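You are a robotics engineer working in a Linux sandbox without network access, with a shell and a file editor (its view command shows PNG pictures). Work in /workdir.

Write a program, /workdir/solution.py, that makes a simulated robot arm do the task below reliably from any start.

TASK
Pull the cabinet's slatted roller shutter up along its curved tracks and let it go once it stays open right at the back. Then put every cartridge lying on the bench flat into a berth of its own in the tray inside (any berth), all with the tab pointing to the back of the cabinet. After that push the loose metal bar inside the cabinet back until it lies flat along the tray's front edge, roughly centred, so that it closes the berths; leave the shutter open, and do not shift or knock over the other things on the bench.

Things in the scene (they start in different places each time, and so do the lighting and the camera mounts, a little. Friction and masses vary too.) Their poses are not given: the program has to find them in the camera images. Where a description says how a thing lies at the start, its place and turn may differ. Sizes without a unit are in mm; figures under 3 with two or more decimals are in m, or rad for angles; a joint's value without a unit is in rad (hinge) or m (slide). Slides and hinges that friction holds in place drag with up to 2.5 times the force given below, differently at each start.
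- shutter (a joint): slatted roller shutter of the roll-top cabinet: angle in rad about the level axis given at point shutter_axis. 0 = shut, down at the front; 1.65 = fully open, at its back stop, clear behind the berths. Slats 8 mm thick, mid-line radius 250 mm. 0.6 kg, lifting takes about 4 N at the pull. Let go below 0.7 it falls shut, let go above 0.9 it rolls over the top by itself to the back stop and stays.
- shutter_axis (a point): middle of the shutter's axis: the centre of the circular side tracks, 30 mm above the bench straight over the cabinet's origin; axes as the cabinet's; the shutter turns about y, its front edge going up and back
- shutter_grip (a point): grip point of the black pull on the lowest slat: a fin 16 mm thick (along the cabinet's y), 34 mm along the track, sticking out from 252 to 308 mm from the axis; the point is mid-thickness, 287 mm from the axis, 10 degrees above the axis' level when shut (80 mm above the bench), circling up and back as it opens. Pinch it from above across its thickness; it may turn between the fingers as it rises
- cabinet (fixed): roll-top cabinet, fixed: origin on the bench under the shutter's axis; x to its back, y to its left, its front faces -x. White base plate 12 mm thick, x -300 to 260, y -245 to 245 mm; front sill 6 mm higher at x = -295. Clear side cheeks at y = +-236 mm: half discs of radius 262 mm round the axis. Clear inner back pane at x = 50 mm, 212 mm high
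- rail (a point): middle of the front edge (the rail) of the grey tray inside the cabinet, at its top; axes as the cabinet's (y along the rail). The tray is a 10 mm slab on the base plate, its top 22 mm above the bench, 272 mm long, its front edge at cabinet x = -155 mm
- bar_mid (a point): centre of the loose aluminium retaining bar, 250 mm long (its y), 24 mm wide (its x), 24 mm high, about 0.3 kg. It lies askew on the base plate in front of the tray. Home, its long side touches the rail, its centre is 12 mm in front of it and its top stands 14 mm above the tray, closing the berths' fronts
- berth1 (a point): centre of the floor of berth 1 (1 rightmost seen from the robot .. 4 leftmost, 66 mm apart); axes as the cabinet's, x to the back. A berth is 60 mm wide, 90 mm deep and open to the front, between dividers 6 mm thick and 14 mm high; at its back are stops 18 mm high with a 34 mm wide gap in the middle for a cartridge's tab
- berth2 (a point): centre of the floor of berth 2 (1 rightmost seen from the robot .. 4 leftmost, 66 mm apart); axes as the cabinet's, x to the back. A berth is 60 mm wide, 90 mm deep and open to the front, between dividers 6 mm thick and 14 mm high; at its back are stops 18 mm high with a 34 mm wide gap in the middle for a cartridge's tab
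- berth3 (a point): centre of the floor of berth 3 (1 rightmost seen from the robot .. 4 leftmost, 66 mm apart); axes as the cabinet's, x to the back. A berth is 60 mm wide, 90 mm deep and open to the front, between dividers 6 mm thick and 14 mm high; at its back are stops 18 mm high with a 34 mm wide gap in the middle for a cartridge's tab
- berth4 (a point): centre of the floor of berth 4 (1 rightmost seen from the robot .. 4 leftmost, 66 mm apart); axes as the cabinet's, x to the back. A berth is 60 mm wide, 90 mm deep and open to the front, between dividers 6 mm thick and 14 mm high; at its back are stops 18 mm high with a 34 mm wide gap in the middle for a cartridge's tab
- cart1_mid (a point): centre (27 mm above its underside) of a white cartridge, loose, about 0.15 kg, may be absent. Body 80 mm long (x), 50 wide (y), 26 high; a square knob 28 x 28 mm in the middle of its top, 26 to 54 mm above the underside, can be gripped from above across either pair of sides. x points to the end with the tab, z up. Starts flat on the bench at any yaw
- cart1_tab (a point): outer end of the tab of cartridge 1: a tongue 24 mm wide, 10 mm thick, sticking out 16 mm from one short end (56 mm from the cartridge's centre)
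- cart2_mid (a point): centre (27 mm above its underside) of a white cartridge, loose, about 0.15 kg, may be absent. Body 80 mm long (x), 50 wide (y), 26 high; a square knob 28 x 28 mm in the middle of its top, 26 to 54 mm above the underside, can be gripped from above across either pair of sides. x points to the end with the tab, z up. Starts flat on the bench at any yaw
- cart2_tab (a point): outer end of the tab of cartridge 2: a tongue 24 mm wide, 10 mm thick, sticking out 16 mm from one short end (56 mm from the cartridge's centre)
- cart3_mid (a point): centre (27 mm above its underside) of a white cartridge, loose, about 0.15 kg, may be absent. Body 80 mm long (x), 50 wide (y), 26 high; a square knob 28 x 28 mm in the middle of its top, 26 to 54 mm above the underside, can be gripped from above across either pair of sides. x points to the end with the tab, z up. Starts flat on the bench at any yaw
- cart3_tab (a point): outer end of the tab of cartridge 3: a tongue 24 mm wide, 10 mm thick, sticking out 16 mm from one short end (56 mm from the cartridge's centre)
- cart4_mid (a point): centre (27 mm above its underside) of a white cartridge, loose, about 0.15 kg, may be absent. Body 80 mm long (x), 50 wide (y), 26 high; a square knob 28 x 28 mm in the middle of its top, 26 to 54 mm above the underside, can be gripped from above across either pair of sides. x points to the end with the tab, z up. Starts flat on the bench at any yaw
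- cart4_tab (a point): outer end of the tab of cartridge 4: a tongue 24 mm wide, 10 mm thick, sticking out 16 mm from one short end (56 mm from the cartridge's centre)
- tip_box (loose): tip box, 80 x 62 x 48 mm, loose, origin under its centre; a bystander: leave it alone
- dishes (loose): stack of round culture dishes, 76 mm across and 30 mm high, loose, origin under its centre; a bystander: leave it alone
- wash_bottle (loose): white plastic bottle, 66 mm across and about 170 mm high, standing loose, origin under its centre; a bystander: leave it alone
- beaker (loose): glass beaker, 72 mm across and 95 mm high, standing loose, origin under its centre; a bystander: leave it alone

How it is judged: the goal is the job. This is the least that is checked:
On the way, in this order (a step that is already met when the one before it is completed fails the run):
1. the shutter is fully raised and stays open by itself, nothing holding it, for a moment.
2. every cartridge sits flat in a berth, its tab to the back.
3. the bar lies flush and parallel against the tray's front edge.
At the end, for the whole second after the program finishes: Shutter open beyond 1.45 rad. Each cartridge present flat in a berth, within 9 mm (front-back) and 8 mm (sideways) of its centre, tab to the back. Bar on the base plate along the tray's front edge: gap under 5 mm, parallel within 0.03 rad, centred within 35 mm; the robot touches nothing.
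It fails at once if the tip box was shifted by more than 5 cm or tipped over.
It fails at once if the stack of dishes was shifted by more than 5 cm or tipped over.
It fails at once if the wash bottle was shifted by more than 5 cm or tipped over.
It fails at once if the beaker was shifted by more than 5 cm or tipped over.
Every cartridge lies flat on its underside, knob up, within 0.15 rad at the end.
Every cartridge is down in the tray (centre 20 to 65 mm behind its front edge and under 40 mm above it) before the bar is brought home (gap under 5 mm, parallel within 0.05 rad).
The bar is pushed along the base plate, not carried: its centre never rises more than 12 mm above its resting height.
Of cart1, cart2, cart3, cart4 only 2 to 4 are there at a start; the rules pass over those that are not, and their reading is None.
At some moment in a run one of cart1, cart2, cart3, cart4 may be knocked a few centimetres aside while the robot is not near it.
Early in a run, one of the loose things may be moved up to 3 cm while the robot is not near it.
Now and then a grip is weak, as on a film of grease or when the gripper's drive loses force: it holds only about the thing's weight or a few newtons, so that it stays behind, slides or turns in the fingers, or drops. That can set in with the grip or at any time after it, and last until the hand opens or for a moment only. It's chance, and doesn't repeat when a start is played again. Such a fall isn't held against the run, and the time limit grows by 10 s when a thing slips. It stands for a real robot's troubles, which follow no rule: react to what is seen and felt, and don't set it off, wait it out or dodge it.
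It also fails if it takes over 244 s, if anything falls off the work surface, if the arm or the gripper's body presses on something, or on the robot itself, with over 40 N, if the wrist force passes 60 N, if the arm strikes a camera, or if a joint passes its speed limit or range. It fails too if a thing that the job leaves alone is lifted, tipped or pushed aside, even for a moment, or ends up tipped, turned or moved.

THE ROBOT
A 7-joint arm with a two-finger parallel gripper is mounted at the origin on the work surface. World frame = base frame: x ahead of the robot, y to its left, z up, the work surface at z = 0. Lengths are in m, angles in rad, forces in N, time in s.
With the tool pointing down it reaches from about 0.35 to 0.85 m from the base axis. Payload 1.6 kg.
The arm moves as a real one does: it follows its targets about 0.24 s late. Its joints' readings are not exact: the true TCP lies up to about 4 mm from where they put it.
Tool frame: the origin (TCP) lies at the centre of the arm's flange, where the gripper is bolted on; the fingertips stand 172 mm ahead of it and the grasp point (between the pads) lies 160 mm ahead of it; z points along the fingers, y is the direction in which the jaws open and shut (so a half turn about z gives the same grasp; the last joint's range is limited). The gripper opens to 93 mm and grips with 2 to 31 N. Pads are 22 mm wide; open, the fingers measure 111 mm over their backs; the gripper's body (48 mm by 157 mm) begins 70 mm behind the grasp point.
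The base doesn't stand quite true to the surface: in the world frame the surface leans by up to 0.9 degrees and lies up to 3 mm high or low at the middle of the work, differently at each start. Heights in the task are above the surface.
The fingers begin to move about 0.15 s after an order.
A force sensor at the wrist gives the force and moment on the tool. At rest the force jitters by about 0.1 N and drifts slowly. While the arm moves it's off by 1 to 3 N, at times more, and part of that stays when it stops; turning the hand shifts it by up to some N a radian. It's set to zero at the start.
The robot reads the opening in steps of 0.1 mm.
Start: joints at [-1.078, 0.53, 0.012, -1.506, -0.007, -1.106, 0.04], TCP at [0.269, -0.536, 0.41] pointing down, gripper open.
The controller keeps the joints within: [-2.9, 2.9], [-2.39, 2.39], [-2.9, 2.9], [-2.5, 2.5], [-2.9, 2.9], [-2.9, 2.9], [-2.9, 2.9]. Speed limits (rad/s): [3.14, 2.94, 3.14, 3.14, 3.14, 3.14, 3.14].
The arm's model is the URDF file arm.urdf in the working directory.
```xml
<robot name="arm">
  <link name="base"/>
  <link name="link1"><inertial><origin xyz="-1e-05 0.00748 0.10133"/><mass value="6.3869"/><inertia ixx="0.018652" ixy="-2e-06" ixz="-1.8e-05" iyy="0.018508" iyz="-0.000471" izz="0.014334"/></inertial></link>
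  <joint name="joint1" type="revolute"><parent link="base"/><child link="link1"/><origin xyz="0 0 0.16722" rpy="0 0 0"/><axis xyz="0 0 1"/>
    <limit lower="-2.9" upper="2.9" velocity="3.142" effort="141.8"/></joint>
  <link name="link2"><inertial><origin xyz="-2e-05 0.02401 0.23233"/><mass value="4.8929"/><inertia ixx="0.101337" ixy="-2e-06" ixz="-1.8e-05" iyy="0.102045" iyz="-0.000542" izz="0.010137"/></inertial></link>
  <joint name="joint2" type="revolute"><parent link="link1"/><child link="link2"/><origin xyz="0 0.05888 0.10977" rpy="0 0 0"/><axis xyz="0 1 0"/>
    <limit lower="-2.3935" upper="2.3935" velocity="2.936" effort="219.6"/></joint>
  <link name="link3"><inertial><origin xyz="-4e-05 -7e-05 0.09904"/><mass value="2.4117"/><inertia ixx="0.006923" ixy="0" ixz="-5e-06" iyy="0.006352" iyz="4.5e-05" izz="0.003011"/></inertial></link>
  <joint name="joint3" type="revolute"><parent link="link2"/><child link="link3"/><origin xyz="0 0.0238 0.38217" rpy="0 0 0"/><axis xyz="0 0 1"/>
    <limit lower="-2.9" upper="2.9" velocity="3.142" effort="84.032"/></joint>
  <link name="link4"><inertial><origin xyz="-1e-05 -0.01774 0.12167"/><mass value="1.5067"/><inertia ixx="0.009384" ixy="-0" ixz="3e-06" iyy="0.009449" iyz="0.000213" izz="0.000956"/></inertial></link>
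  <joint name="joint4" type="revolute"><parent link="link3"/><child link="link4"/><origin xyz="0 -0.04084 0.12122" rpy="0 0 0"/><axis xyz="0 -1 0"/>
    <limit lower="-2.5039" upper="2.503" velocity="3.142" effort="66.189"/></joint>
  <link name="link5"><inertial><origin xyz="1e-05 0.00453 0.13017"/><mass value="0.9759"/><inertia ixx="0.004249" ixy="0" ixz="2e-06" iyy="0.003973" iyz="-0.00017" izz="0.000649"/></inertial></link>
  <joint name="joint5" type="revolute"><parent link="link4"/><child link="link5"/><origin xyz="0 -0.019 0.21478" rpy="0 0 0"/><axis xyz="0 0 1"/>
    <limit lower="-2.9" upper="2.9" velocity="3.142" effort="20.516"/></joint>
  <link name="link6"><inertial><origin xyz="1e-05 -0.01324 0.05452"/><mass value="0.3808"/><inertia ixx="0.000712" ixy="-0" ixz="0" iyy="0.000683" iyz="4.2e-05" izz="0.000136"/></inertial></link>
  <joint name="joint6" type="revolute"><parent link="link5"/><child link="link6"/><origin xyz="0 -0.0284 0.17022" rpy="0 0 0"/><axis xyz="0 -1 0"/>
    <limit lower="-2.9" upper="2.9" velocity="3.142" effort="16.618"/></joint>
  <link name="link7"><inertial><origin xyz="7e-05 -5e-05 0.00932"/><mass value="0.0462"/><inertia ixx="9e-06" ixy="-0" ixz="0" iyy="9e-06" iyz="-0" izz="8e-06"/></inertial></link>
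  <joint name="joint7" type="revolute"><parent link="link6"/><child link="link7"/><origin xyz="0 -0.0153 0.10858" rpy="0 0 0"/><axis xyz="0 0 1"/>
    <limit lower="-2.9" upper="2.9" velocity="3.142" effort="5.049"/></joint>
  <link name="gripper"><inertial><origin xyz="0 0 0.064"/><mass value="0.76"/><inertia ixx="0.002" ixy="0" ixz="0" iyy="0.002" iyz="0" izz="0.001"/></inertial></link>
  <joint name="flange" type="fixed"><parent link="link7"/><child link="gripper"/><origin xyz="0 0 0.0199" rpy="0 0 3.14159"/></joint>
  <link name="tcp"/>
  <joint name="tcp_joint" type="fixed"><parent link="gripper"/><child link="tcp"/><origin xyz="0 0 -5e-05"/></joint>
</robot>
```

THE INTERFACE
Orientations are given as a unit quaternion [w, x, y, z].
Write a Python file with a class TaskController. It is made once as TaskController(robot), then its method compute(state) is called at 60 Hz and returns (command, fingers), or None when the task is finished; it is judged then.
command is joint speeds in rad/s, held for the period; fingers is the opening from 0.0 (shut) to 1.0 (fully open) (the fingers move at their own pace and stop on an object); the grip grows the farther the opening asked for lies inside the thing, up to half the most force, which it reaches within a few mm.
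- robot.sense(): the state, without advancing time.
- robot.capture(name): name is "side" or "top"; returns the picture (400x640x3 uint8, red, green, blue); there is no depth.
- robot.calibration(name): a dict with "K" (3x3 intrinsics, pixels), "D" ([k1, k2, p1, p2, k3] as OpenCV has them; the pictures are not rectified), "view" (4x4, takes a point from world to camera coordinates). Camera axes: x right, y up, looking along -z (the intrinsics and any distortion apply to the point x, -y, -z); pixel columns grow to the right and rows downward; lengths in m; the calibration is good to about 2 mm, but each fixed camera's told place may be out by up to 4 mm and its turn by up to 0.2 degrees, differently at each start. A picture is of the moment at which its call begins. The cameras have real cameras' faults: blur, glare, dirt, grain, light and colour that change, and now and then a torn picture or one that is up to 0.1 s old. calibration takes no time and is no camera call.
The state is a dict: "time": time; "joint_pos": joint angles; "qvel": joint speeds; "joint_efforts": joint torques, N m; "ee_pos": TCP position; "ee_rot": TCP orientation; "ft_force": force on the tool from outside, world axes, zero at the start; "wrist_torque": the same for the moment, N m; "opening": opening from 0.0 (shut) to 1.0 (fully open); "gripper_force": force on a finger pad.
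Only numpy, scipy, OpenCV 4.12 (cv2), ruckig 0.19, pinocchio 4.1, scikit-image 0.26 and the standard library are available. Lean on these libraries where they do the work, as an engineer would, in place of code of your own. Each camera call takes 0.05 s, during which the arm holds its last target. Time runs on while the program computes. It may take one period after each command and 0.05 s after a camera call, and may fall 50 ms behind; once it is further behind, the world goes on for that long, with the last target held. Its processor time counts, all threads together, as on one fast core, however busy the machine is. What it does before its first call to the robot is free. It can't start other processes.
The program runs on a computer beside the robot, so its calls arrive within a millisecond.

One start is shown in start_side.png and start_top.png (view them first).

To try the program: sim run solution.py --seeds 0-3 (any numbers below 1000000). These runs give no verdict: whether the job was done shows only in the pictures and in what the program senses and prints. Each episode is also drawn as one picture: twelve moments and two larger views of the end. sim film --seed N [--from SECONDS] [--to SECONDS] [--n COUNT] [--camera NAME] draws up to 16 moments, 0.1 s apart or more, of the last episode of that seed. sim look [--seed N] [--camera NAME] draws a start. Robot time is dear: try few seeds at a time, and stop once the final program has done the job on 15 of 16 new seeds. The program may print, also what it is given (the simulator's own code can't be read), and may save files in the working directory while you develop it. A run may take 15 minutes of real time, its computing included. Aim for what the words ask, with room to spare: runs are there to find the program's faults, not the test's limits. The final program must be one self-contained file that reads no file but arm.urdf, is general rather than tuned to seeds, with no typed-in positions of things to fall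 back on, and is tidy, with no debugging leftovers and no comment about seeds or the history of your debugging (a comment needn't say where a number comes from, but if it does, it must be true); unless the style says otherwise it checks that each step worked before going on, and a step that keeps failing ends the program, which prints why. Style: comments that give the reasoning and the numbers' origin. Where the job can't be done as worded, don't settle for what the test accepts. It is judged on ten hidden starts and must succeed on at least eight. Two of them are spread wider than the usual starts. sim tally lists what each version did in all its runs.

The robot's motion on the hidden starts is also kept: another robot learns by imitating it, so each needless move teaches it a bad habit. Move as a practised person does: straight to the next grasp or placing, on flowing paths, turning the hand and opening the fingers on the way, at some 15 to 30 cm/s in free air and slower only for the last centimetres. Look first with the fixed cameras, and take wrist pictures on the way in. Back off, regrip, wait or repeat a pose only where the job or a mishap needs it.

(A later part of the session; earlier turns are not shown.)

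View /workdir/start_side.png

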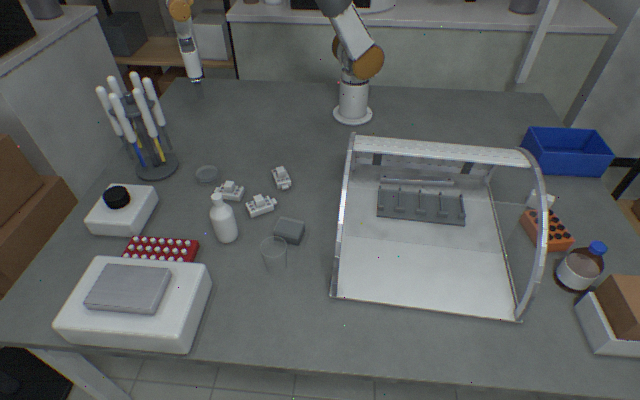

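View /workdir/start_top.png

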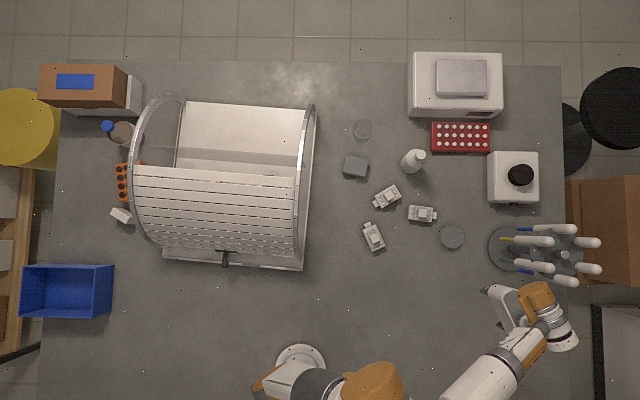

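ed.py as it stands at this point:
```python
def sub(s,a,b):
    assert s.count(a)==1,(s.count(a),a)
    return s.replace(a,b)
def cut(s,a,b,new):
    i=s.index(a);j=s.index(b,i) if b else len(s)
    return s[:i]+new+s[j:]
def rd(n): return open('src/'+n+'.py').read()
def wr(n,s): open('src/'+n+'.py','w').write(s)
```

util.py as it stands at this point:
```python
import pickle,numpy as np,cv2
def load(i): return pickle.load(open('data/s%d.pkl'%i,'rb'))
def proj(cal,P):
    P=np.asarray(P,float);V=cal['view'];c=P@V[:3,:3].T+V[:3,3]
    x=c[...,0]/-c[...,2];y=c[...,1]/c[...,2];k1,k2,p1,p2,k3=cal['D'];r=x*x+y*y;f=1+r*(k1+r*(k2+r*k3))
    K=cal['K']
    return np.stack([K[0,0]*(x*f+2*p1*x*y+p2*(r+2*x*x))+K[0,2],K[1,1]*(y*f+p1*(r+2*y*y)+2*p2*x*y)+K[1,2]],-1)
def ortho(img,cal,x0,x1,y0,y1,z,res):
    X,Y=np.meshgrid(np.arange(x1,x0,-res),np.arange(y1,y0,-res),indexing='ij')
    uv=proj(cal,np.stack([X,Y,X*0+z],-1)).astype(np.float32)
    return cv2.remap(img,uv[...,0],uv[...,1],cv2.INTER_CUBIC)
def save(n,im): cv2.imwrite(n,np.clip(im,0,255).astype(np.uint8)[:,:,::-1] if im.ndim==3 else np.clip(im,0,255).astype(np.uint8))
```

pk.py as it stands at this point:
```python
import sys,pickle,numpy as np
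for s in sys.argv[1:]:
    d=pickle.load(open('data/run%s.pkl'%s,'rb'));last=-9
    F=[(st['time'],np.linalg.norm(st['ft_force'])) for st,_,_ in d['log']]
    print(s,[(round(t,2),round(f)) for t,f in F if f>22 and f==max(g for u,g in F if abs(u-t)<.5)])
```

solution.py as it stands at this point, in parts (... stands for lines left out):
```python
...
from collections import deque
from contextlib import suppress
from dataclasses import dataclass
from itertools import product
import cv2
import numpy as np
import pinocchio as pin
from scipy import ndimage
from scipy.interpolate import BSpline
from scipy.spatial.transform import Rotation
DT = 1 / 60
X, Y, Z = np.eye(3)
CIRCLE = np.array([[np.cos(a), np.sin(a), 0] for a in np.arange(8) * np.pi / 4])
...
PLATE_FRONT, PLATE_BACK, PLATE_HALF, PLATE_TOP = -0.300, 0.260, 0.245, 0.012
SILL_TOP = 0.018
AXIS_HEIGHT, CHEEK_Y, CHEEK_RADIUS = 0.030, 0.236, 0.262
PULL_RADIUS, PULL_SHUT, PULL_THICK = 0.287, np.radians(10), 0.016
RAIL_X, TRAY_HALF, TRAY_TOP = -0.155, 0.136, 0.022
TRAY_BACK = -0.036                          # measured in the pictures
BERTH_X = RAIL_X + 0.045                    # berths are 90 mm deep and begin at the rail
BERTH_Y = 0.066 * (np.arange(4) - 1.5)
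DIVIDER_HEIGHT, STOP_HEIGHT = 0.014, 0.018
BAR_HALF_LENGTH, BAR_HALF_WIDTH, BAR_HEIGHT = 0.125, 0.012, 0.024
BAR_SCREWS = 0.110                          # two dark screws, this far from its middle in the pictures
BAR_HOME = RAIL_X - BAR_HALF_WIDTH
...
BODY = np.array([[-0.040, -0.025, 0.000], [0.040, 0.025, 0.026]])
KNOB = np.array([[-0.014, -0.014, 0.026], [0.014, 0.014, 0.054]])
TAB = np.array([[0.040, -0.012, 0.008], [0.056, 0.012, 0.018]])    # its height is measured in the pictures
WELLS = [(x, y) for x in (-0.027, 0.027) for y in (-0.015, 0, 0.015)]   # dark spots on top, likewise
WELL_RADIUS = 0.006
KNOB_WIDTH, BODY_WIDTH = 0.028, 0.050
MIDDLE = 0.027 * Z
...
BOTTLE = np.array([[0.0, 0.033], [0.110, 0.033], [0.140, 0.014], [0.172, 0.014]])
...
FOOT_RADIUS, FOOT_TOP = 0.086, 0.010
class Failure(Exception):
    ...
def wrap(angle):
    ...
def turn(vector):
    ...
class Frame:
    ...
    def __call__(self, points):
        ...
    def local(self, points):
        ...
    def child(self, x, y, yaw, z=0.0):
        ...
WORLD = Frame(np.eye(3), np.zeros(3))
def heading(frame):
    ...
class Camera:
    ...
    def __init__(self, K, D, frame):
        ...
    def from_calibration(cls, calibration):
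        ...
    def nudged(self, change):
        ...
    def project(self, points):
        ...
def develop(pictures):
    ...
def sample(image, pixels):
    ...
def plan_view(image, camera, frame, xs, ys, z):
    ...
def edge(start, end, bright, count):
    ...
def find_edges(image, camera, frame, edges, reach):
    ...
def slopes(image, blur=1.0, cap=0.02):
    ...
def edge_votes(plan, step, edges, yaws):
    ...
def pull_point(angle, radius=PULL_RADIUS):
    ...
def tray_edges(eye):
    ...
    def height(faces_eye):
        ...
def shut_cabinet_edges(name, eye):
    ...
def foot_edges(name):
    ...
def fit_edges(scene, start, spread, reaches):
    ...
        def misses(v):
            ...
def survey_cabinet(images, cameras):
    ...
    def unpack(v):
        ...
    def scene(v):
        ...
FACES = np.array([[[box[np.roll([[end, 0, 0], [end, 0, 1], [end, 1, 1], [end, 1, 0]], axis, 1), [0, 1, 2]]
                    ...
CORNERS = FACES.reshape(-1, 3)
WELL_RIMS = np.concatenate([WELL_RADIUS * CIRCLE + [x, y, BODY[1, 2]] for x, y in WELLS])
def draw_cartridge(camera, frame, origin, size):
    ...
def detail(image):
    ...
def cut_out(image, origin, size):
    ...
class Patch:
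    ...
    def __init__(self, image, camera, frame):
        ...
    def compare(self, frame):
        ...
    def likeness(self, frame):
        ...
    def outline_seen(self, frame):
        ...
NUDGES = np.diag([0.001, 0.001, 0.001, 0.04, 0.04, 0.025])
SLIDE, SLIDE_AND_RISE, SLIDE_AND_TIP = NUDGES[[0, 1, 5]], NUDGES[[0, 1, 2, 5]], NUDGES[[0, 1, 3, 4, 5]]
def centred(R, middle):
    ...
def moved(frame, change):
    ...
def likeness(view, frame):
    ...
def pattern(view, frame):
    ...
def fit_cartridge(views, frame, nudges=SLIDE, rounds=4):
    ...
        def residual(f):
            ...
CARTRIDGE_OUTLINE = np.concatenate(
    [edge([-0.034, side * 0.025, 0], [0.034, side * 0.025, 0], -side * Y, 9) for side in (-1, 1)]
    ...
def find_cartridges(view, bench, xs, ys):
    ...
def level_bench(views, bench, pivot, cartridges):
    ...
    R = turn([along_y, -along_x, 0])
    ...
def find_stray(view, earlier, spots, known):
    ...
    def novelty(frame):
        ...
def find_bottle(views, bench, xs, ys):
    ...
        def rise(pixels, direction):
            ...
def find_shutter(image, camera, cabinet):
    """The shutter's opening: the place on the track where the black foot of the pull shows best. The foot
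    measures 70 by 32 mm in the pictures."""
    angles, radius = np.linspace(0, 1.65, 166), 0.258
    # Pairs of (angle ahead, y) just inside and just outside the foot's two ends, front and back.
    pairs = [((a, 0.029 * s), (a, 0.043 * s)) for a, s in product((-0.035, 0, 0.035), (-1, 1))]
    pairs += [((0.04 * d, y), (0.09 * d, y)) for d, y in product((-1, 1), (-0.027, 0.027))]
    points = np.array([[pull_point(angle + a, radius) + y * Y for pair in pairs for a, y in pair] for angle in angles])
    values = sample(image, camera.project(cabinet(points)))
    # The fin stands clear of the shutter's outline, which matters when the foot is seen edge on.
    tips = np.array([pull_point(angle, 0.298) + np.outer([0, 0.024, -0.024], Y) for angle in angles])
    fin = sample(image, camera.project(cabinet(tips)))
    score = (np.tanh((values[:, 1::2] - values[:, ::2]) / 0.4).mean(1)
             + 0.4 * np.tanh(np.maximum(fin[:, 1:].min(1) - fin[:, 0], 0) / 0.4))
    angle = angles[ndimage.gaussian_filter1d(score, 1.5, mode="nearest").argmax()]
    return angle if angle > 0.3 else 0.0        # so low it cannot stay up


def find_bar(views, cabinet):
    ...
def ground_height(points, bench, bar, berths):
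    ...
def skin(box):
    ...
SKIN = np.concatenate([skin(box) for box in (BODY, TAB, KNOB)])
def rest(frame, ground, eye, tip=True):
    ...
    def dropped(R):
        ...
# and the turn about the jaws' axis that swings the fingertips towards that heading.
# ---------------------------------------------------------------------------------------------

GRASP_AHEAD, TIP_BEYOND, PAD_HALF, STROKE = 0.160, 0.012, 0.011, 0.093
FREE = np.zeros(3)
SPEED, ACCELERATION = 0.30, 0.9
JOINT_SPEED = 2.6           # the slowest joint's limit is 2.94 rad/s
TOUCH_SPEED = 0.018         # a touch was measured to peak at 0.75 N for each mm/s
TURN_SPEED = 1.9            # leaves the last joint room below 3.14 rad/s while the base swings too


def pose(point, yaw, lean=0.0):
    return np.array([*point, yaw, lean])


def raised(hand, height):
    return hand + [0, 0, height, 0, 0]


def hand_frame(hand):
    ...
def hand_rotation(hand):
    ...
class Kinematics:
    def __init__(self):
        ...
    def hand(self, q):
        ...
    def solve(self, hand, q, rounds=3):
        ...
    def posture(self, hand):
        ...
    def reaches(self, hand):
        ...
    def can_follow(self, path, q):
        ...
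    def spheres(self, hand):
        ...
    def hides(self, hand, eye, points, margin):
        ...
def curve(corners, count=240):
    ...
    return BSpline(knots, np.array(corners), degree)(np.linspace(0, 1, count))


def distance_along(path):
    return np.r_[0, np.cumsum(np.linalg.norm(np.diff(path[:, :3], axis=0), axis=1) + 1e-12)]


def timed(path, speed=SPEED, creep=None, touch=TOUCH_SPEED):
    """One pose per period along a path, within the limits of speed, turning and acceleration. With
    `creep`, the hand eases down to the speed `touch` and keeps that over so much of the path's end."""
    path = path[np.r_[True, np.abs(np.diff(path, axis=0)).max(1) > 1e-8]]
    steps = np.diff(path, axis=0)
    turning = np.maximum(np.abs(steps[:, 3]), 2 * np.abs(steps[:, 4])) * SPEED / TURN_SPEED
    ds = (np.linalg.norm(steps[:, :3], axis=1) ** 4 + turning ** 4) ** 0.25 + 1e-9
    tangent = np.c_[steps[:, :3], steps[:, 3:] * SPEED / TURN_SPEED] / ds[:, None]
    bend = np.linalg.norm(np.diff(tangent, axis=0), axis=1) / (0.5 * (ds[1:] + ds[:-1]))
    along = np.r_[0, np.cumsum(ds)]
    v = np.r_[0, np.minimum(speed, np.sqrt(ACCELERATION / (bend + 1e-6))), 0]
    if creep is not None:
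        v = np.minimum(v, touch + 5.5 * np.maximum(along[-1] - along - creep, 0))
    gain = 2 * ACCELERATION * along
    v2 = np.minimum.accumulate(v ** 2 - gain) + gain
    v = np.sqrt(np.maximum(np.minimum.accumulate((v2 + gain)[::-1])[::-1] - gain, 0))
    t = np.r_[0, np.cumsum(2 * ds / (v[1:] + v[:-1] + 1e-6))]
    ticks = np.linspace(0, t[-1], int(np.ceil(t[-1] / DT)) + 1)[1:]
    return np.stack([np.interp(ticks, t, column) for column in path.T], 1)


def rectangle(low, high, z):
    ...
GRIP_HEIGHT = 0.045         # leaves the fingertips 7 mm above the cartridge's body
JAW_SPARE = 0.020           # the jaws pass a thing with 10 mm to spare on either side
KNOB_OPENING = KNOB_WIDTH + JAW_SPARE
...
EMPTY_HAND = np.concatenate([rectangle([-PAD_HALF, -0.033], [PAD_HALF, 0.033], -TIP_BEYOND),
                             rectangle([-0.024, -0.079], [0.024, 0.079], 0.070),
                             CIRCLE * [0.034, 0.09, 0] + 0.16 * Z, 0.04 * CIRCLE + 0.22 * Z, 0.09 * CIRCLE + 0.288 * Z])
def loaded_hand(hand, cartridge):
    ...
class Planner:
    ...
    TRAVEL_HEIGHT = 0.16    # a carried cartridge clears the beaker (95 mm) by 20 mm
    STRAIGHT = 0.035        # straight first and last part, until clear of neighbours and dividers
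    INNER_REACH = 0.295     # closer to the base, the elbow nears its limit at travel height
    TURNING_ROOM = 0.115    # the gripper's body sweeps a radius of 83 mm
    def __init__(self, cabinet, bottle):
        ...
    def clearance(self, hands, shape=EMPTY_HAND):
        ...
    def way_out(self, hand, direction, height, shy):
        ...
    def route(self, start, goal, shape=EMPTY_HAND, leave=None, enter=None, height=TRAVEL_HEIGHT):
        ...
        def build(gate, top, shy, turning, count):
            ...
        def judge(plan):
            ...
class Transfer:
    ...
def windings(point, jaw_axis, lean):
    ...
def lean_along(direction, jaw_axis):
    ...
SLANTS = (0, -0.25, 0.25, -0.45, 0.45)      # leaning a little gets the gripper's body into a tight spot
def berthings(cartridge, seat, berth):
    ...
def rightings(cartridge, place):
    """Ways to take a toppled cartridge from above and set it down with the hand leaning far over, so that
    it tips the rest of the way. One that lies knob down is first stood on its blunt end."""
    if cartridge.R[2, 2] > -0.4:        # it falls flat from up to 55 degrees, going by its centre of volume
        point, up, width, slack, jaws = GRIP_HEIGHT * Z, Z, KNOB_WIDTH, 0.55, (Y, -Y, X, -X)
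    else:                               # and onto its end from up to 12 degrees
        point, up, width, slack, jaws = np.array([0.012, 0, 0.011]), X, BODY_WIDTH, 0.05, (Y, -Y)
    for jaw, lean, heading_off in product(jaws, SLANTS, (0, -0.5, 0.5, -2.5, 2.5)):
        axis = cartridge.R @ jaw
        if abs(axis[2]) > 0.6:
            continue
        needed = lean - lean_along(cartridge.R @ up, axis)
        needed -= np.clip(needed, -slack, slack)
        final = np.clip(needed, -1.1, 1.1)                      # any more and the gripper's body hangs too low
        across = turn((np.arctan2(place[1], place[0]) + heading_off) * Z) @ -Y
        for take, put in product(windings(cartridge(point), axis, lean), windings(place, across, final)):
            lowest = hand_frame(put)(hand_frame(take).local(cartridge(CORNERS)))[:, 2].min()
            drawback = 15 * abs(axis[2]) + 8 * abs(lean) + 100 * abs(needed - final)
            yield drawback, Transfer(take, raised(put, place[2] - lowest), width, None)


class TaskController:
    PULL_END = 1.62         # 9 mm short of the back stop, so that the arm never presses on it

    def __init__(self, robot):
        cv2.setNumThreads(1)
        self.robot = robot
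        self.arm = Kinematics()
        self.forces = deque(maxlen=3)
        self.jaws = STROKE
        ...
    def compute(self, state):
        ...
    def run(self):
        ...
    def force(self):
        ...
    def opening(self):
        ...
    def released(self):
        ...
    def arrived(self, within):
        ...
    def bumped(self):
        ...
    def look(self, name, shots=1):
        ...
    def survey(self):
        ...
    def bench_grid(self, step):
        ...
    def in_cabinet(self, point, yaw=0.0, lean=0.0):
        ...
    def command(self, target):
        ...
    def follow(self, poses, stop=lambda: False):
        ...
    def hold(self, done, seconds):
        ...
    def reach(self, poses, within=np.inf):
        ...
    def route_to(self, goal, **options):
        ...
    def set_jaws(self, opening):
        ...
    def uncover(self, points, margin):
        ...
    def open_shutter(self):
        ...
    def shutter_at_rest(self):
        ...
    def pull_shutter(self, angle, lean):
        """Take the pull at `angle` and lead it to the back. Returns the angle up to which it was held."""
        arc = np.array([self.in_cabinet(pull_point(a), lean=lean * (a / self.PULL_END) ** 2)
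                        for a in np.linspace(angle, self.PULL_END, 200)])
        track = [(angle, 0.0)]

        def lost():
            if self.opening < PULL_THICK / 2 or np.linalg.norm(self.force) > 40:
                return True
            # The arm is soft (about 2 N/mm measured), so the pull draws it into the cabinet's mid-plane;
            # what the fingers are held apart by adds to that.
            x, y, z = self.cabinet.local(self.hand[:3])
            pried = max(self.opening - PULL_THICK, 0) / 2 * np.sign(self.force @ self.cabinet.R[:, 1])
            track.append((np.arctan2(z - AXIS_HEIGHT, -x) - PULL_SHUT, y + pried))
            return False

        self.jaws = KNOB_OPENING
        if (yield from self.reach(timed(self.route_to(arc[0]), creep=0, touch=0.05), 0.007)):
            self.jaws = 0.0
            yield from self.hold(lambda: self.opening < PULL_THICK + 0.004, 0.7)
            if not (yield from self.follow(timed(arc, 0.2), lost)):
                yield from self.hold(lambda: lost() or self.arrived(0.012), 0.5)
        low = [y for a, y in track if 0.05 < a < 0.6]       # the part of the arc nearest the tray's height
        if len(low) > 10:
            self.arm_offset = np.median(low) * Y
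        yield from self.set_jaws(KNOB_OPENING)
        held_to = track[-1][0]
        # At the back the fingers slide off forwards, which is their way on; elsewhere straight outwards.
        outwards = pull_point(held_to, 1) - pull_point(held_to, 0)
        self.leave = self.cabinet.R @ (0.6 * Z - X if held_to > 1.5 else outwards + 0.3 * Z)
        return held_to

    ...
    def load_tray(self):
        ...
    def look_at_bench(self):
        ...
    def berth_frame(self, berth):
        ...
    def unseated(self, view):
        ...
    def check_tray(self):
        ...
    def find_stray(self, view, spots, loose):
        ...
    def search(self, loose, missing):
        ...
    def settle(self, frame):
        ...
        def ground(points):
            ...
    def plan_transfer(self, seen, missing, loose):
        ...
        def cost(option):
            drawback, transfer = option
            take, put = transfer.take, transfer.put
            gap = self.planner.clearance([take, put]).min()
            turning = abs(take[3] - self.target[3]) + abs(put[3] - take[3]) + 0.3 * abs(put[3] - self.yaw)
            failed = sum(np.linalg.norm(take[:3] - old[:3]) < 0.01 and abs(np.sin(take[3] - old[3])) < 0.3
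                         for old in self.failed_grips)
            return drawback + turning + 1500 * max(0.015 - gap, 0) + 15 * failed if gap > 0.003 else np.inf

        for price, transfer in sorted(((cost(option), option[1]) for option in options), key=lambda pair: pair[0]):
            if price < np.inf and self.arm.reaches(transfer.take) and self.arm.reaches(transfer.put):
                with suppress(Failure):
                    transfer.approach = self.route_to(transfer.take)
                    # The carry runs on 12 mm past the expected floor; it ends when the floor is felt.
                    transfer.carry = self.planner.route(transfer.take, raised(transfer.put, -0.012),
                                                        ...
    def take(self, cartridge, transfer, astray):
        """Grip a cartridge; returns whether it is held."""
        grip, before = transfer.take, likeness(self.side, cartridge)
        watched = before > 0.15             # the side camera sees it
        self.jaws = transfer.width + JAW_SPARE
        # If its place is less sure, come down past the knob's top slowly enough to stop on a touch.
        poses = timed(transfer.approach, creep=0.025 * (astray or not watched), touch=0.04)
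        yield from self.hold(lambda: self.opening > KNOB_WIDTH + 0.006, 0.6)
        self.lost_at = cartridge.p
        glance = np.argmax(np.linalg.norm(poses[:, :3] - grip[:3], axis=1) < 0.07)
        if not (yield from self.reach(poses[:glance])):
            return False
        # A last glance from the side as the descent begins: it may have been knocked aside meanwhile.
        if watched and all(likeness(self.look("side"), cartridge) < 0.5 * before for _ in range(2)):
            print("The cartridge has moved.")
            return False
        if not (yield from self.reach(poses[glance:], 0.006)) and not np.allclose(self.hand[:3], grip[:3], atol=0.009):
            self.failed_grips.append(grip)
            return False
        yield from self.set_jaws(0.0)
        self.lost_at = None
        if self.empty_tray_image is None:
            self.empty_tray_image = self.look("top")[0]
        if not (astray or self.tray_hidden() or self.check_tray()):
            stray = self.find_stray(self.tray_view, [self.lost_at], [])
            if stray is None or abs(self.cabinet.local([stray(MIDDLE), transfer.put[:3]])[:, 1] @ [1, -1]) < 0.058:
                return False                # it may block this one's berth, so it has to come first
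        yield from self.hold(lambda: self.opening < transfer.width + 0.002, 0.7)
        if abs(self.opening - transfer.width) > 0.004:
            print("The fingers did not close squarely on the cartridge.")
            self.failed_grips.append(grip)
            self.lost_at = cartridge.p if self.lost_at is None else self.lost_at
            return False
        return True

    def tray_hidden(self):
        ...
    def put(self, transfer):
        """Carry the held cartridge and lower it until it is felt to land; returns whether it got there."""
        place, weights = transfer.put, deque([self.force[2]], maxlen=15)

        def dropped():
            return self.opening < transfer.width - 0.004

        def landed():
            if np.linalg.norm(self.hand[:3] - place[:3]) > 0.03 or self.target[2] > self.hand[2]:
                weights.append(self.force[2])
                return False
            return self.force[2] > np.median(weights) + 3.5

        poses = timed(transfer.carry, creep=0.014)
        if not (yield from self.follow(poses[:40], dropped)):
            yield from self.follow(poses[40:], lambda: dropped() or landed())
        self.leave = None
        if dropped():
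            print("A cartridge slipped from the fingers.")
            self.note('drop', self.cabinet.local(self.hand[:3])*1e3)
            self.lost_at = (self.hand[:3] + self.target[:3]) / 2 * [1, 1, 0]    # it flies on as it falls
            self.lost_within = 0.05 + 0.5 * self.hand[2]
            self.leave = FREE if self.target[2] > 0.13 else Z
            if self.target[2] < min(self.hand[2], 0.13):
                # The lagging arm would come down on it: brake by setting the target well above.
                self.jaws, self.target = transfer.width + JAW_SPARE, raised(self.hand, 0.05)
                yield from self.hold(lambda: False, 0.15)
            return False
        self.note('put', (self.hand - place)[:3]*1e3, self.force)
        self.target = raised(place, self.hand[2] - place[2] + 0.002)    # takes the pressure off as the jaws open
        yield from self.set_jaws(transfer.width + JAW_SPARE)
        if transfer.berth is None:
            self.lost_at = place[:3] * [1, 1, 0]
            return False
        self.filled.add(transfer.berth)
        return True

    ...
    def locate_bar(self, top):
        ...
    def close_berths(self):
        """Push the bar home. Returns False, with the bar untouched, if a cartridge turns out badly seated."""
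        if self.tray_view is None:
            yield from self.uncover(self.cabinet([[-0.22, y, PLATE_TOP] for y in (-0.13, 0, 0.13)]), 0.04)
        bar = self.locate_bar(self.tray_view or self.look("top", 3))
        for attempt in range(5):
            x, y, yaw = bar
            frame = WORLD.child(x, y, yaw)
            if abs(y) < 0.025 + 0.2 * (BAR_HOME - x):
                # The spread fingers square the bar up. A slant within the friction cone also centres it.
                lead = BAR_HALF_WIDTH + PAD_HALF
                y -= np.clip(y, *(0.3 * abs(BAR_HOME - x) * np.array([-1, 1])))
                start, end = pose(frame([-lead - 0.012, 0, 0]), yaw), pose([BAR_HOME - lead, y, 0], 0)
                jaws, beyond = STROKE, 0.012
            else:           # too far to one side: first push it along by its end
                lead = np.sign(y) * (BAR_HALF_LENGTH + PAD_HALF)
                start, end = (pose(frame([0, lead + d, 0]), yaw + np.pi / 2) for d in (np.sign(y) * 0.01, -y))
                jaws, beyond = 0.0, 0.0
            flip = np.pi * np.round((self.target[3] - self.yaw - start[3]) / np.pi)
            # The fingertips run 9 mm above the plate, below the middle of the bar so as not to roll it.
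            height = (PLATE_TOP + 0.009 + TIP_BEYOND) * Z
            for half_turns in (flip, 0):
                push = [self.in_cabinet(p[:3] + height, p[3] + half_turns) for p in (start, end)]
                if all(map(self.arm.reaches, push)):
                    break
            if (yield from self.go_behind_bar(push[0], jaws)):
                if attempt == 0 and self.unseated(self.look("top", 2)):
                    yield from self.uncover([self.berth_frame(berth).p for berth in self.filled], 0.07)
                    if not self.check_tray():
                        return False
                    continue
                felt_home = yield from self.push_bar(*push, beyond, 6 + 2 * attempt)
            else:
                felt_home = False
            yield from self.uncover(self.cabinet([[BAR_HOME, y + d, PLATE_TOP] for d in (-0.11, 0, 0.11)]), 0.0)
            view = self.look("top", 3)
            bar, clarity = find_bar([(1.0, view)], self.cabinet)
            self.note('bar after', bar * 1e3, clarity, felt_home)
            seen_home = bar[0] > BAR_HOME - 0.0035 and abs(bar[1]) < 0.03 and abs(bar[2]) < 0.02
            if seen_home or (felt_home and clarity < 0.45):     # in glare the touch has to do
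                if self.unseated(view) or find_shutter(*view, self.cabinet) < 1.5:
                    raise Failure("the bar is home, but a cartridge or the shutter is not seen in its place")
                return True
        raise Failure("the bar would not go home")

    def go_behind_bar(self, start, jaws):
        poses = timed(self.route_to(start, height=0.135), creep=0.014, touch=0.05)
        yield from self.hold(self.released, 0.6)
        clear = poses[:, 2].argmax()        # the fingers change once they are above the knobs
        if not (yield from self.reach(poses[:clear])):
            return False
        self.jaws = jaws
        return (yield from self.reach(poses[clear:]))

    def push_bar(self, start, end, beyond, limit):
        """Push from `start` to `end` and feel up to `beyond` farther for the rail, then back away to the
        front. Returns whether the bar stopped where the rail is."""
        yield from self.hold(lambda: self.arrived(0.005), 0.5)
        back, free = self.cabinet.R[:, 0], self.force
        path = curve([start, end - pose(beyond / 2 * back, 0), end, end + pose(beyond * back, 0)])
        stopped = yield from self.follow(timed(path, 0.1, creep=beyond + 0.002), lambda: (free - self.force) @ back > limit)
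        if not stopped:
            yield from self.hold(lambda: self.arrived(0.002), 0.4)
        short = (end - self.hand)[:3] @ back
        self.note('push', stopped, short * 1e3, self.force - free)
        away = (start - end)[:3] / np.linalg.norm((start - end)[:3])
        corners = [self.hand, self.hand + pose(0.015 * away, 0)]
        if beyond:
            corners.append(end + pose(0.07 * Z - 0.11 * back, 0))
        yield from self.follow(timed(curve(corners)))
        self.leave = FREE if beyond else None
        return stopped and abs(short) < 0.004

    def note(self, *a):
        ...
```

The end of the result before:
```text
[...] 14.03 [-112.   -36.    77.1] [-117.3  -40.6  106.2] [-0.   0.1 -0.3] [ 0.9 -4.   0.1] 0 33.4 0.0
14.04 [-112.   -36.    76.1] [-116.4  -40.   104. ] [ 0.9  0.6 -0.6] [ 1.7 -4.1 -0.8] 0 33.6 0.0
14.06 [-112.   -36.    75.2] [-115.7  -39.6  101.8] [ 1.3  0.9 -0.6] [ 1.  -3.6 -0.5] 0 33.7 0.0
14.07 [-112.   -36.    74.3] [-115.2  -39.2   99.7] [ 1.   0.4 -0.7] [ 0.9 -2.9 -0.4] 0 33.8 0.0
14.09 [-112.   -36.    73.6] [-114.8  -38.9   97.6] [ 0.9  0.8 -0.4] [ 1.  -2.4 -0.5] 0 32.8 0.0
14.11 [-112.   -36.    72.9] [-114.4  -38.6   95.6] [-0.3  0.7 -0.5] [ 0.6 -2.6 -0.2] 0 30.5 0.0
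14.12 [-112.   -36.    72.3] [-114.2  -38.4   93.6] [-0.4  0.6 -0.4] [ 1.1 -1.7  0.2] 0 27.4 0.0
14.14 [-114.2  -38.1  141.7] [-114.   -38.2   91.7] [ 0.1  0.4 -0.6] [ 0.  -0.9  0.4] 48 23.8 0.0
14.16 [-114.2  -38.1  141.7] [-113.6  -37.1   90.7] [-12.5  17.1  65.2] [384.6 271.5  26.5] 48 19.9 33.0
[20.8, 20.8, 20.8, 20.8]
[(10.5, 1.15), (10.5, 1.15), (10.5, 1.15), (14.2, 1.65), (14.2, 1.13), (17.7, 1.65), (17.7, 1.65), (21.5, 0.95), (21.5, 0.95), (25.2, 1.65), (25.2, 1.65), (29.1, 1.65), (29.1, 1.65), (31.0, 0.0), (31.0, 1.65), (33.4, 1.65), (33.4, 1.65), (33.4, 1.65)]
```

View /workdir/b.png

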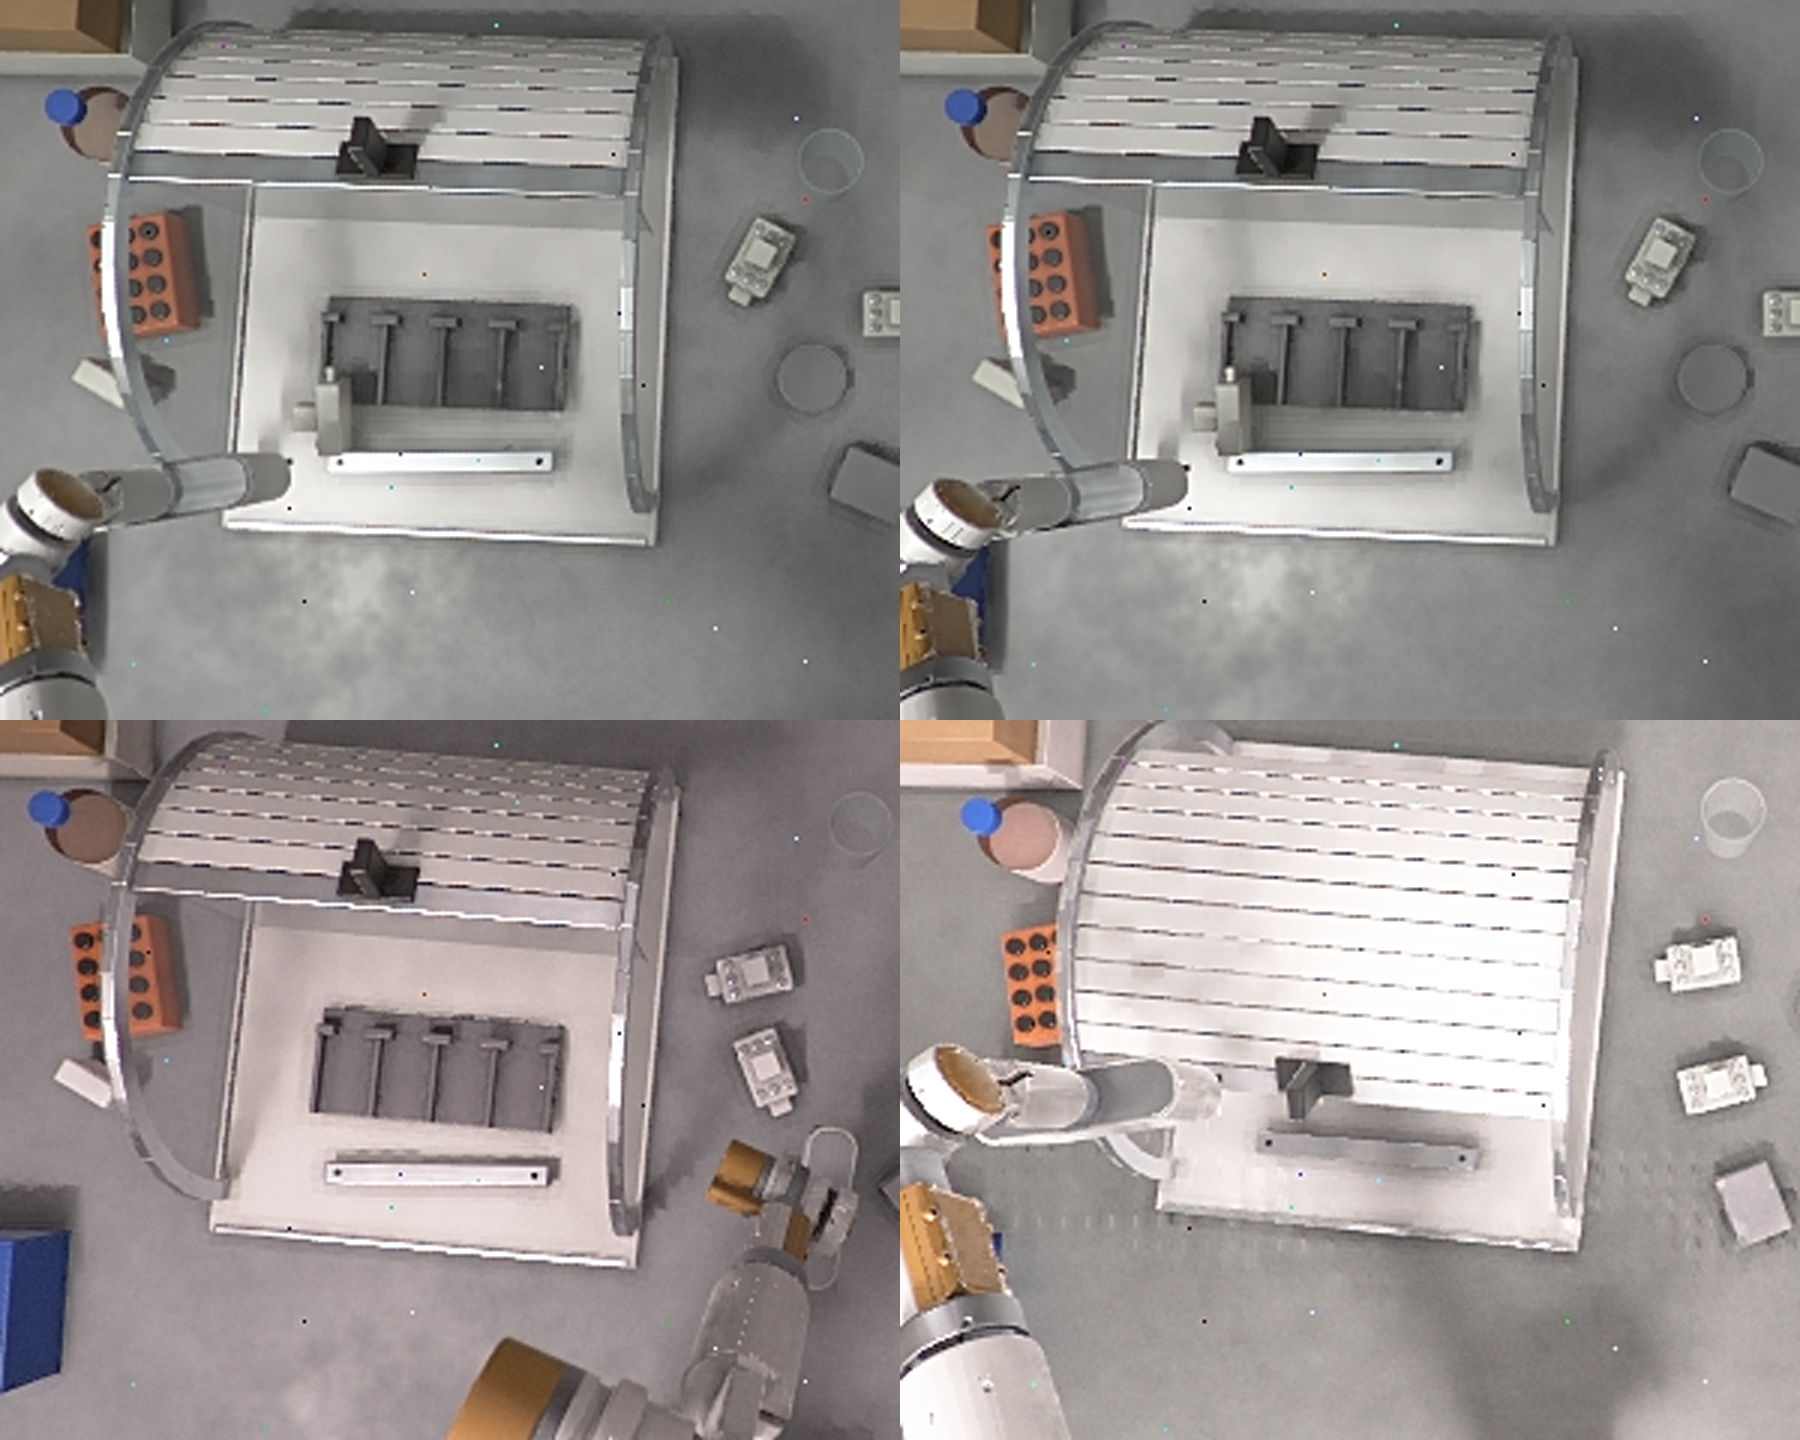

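```bash
cd /workdir; python3 - <<'E'
from ed import *
s=rd('e_motion')
s=cut(s,"def timed(","    path = path[",'''def timed(path, speed=SPEED, slow=()):
    """One pose per period along a path, within the limits of speed, turning and acceleration. `slow` lists
    (length, speed) pairs: the hand eases down to that speed for so much of the path's end."""
''')
s=cut(s,"    if creep is not None:","    gain = 2",'''    for length, limit in slow:
        v = np.minimum(v, limit + 7 * np.maximum(along[-1] - along - length, 0))
''')
s=sub(s,"TOUCH_SPEED = 0.018         # a touch was measured to peak at 0.75 N for each mm/s\n","")
s=sub(s,"while the base swings too\n","""while the base swings too
# A hit was measured to peak at 0.5 to 0.75 N for each mm/s, against a limit of 60 N.
TOUCH_SPEED = 0.018         # where a touch is meant
WARY_SPEED = 0.065          # where a mishap could cause one
""")
wr('e_motion',s)
s=rd('f_job')
s=sub(s,"creep=0, touch=0.05), 0.007","slow=[(0, 0.04)]), 0.007")
s=cut(s,"        # If its place is less sure","        yield from self.hold(lambda: self.opening > KNOB","""        # The fingertips pass the knob's top 21 mm before the end; a stray cartridge's height is less sure.
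        poses = timed(transfer.approach, slow=[(0.035 if astray else 0.02, WARY_SPEED), (0.015 * astray, 0.04)])
""")
s=sub(s,"        watched = before > 0.15             # the side camera sees it\n","")
s=sub(s,"if watched and","if before > 0.15 and")
s=sub(s,"        poses = timed(transfer.carry, creep=0.014)\n","        # If it drops at the last moment, the fingers meet its knob 21 mm above the place.\n        poses = timed(transfer.carry, slow=[(self.OVERRUN + 0.027, WARY_SPEED), (self.OVERRUN + 0.002, TOUCH_SPEED)])\n")
s=sub(s,"                    # The carry runs on 12 mm past the expected floor; it ends when the floor is felt.\n","")
s=sub(s,"raised(transfer.put, -0.012)","raised(transfer.put, -self.OVERRUN)")
s=sub(s,"never presses on it\n","never presses on it\n    OVERRUN = 0.012         # a move that ends by touch is planned this far past the expected contact\n")
s=sub(s,"STROKE, 0.012","STROKE, self.OVERRUN")
s=sub(s,"creep=0.014, touch=0.05)","slow=[(0.016, WARY_SPEED)])")
s=sub(s,"        stopped = yield from self.follow(timed(path, 0.1, creep=beyond + 0.002), lambda","        poses = timed(path, 0.1, slow=[(beyond + 0.002, TOUCH_SPEED)])\n        stopped = yield from self.follow(poses, lambda")
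wr('f_job',s)
s=rd('d_things');s=sub(s,"np.linspace(0, 1.65, 166)","np.linspace(0, 1.75, 176)");wr('d_things',s)
E
cat src/[a-z]_*.py > solution.py; OMP_NUM_THREADS=1 python3 - <<'E'
from util import *
from solution import *
import glob
np.set_printoptions(precision=2,suppress=True,linewidth=200)
for f in sorted(glob.glob('data/run*.pkl')):
    d=pickle.load(open(f,'rb'));F=Frame(*d['cab']);k=d['cams']['top'];c=Camera(k[0],k[1],Frame(k[2],k[3]))
    print(f[8:-4],sorted({round(float(find_shutter(develop([p]),c,F)),2) for t,n,p in d['pics'] if n=='top' and t>12}),end=' ')
    if f=='data/run10.pkl':
        im=develop([p for t,n,p in d['pics'] if n=='top' and 10<t<11]);A=np.exp(plan_view(im,c,F,np.arange(.13,0,-.0005),np.arange(.08,-.08,-.0005),.28))
        A[int((.13-.0645)/.0005),:]=255;A[:,160]=255
print();T=[]
for sd,t0,sp in((17,20.8,[-.12,.09]),(16,30.7,[-.15,-.06]),(4,43.5,[-.14,-.04]),(7,28.1,[-.14,-.1])):
    d=pickle.load(open('data/run%s.pkl'%sd,'rb'));F=Frame(*d['cab']);k=d['cams']['top'];c=Camera(k[0],k[1],Frame(k[2],k[3]))
    P=[(t,p) for t,n,p in d['pics'] if n=='top'];g=lambda a,b:[p for t,p in P if a<t<b]
    ref=develop(g(13 if sd==17 else 9,17)[:1]);im=develop(g(t0-.15,t0+.15)[-2:]);D=im-ref
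    D=np.minimum(abs(D-cv2.blur(D,(61,61))),.35);T.append(cv2.resize(cv2.getRectSubPix(D,(87,87),tuple(c.project(F([*sp,0])))),(260,260))*700)
    r=find_stray((D,c),[D*0],F([*sp,0])+.1*CIRCLE[1::2],[F.child(BERTH_X,BERTH_Y[b],0) for b in {4:[2,3],16:[2],7:[1]}.get(sd,[])])
    print(sd,[(round(float(n),2),F.local(f(MIDDLE))*1e3,f.R[2],f.R[:,0]) for n,f in find_stray.all[-2:]])
save('a.png',cv2.resize(np.hstack([A]+T),None,fx=1.3,fy=1.3))
E
```

View /workdir/a.png

```text
0 [1.65] 1 [1.65] 10 [1.68, 1.69] 11 [1.66] 12 [1.64] 13 [1.64, 1.65] 14 [1.63] 15 [1.64] 16 [1.64, 1.65] 17 [1.67] 18 [1.65] 19 [] 2 [1.65] 3 [1.63] 4 [1.64, 1.65] 5 [1.65] 6 [1.65] 7 [1.63] 8 [1.64, 1.65] 9 [1.65, 1.66] 
17 [(600.19, array([-161.45,  101.94,   36.24]), array([ 0.29, -0.11, -0.95]), array([-0.94,  0.16,  0.29])), (600.2, array([-161.68,  101.4 ,   36.24]), array([ 0.31, -0.15, -0.94]), array([-0.94,  0.15,  0.31]))]
16 [(600.22, array([-127.2 , -114.51,   33.89]), array([ 0.95, -0.12, -0.3 ]), array([-0.32,  0.03,  0.95])), (600.22, array([-141.55, -107.6 ,   33.81]), array([ 1.  ,  0.03, -0.03]), array([ 0.04, -0.02,  1.  ]))]
4 [(600.24, array([-140.14,  -75.33,   34.56]), array([1.  , 0.04, 0.06]), array([0.05, 0.06, 1.  ])), (600.24, array([-139.8 ,  -71.61,   34.59]), array([ 1.  ,  0.03, -0.05]), array([ 0.02, -0.06,  1.  ]))]
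7 [(500.19, array([-163.15, -152.33,   30.94]), array([ 0.09, -1.  , -0.01]), array([ 0.73, -0.68,  0.09])), (500.2, array([-164.15, -152.02,   30.93]), array([ 0.04, -1.  , -0.01]), array([ 0.74, -0.67,  0.04]))]
```

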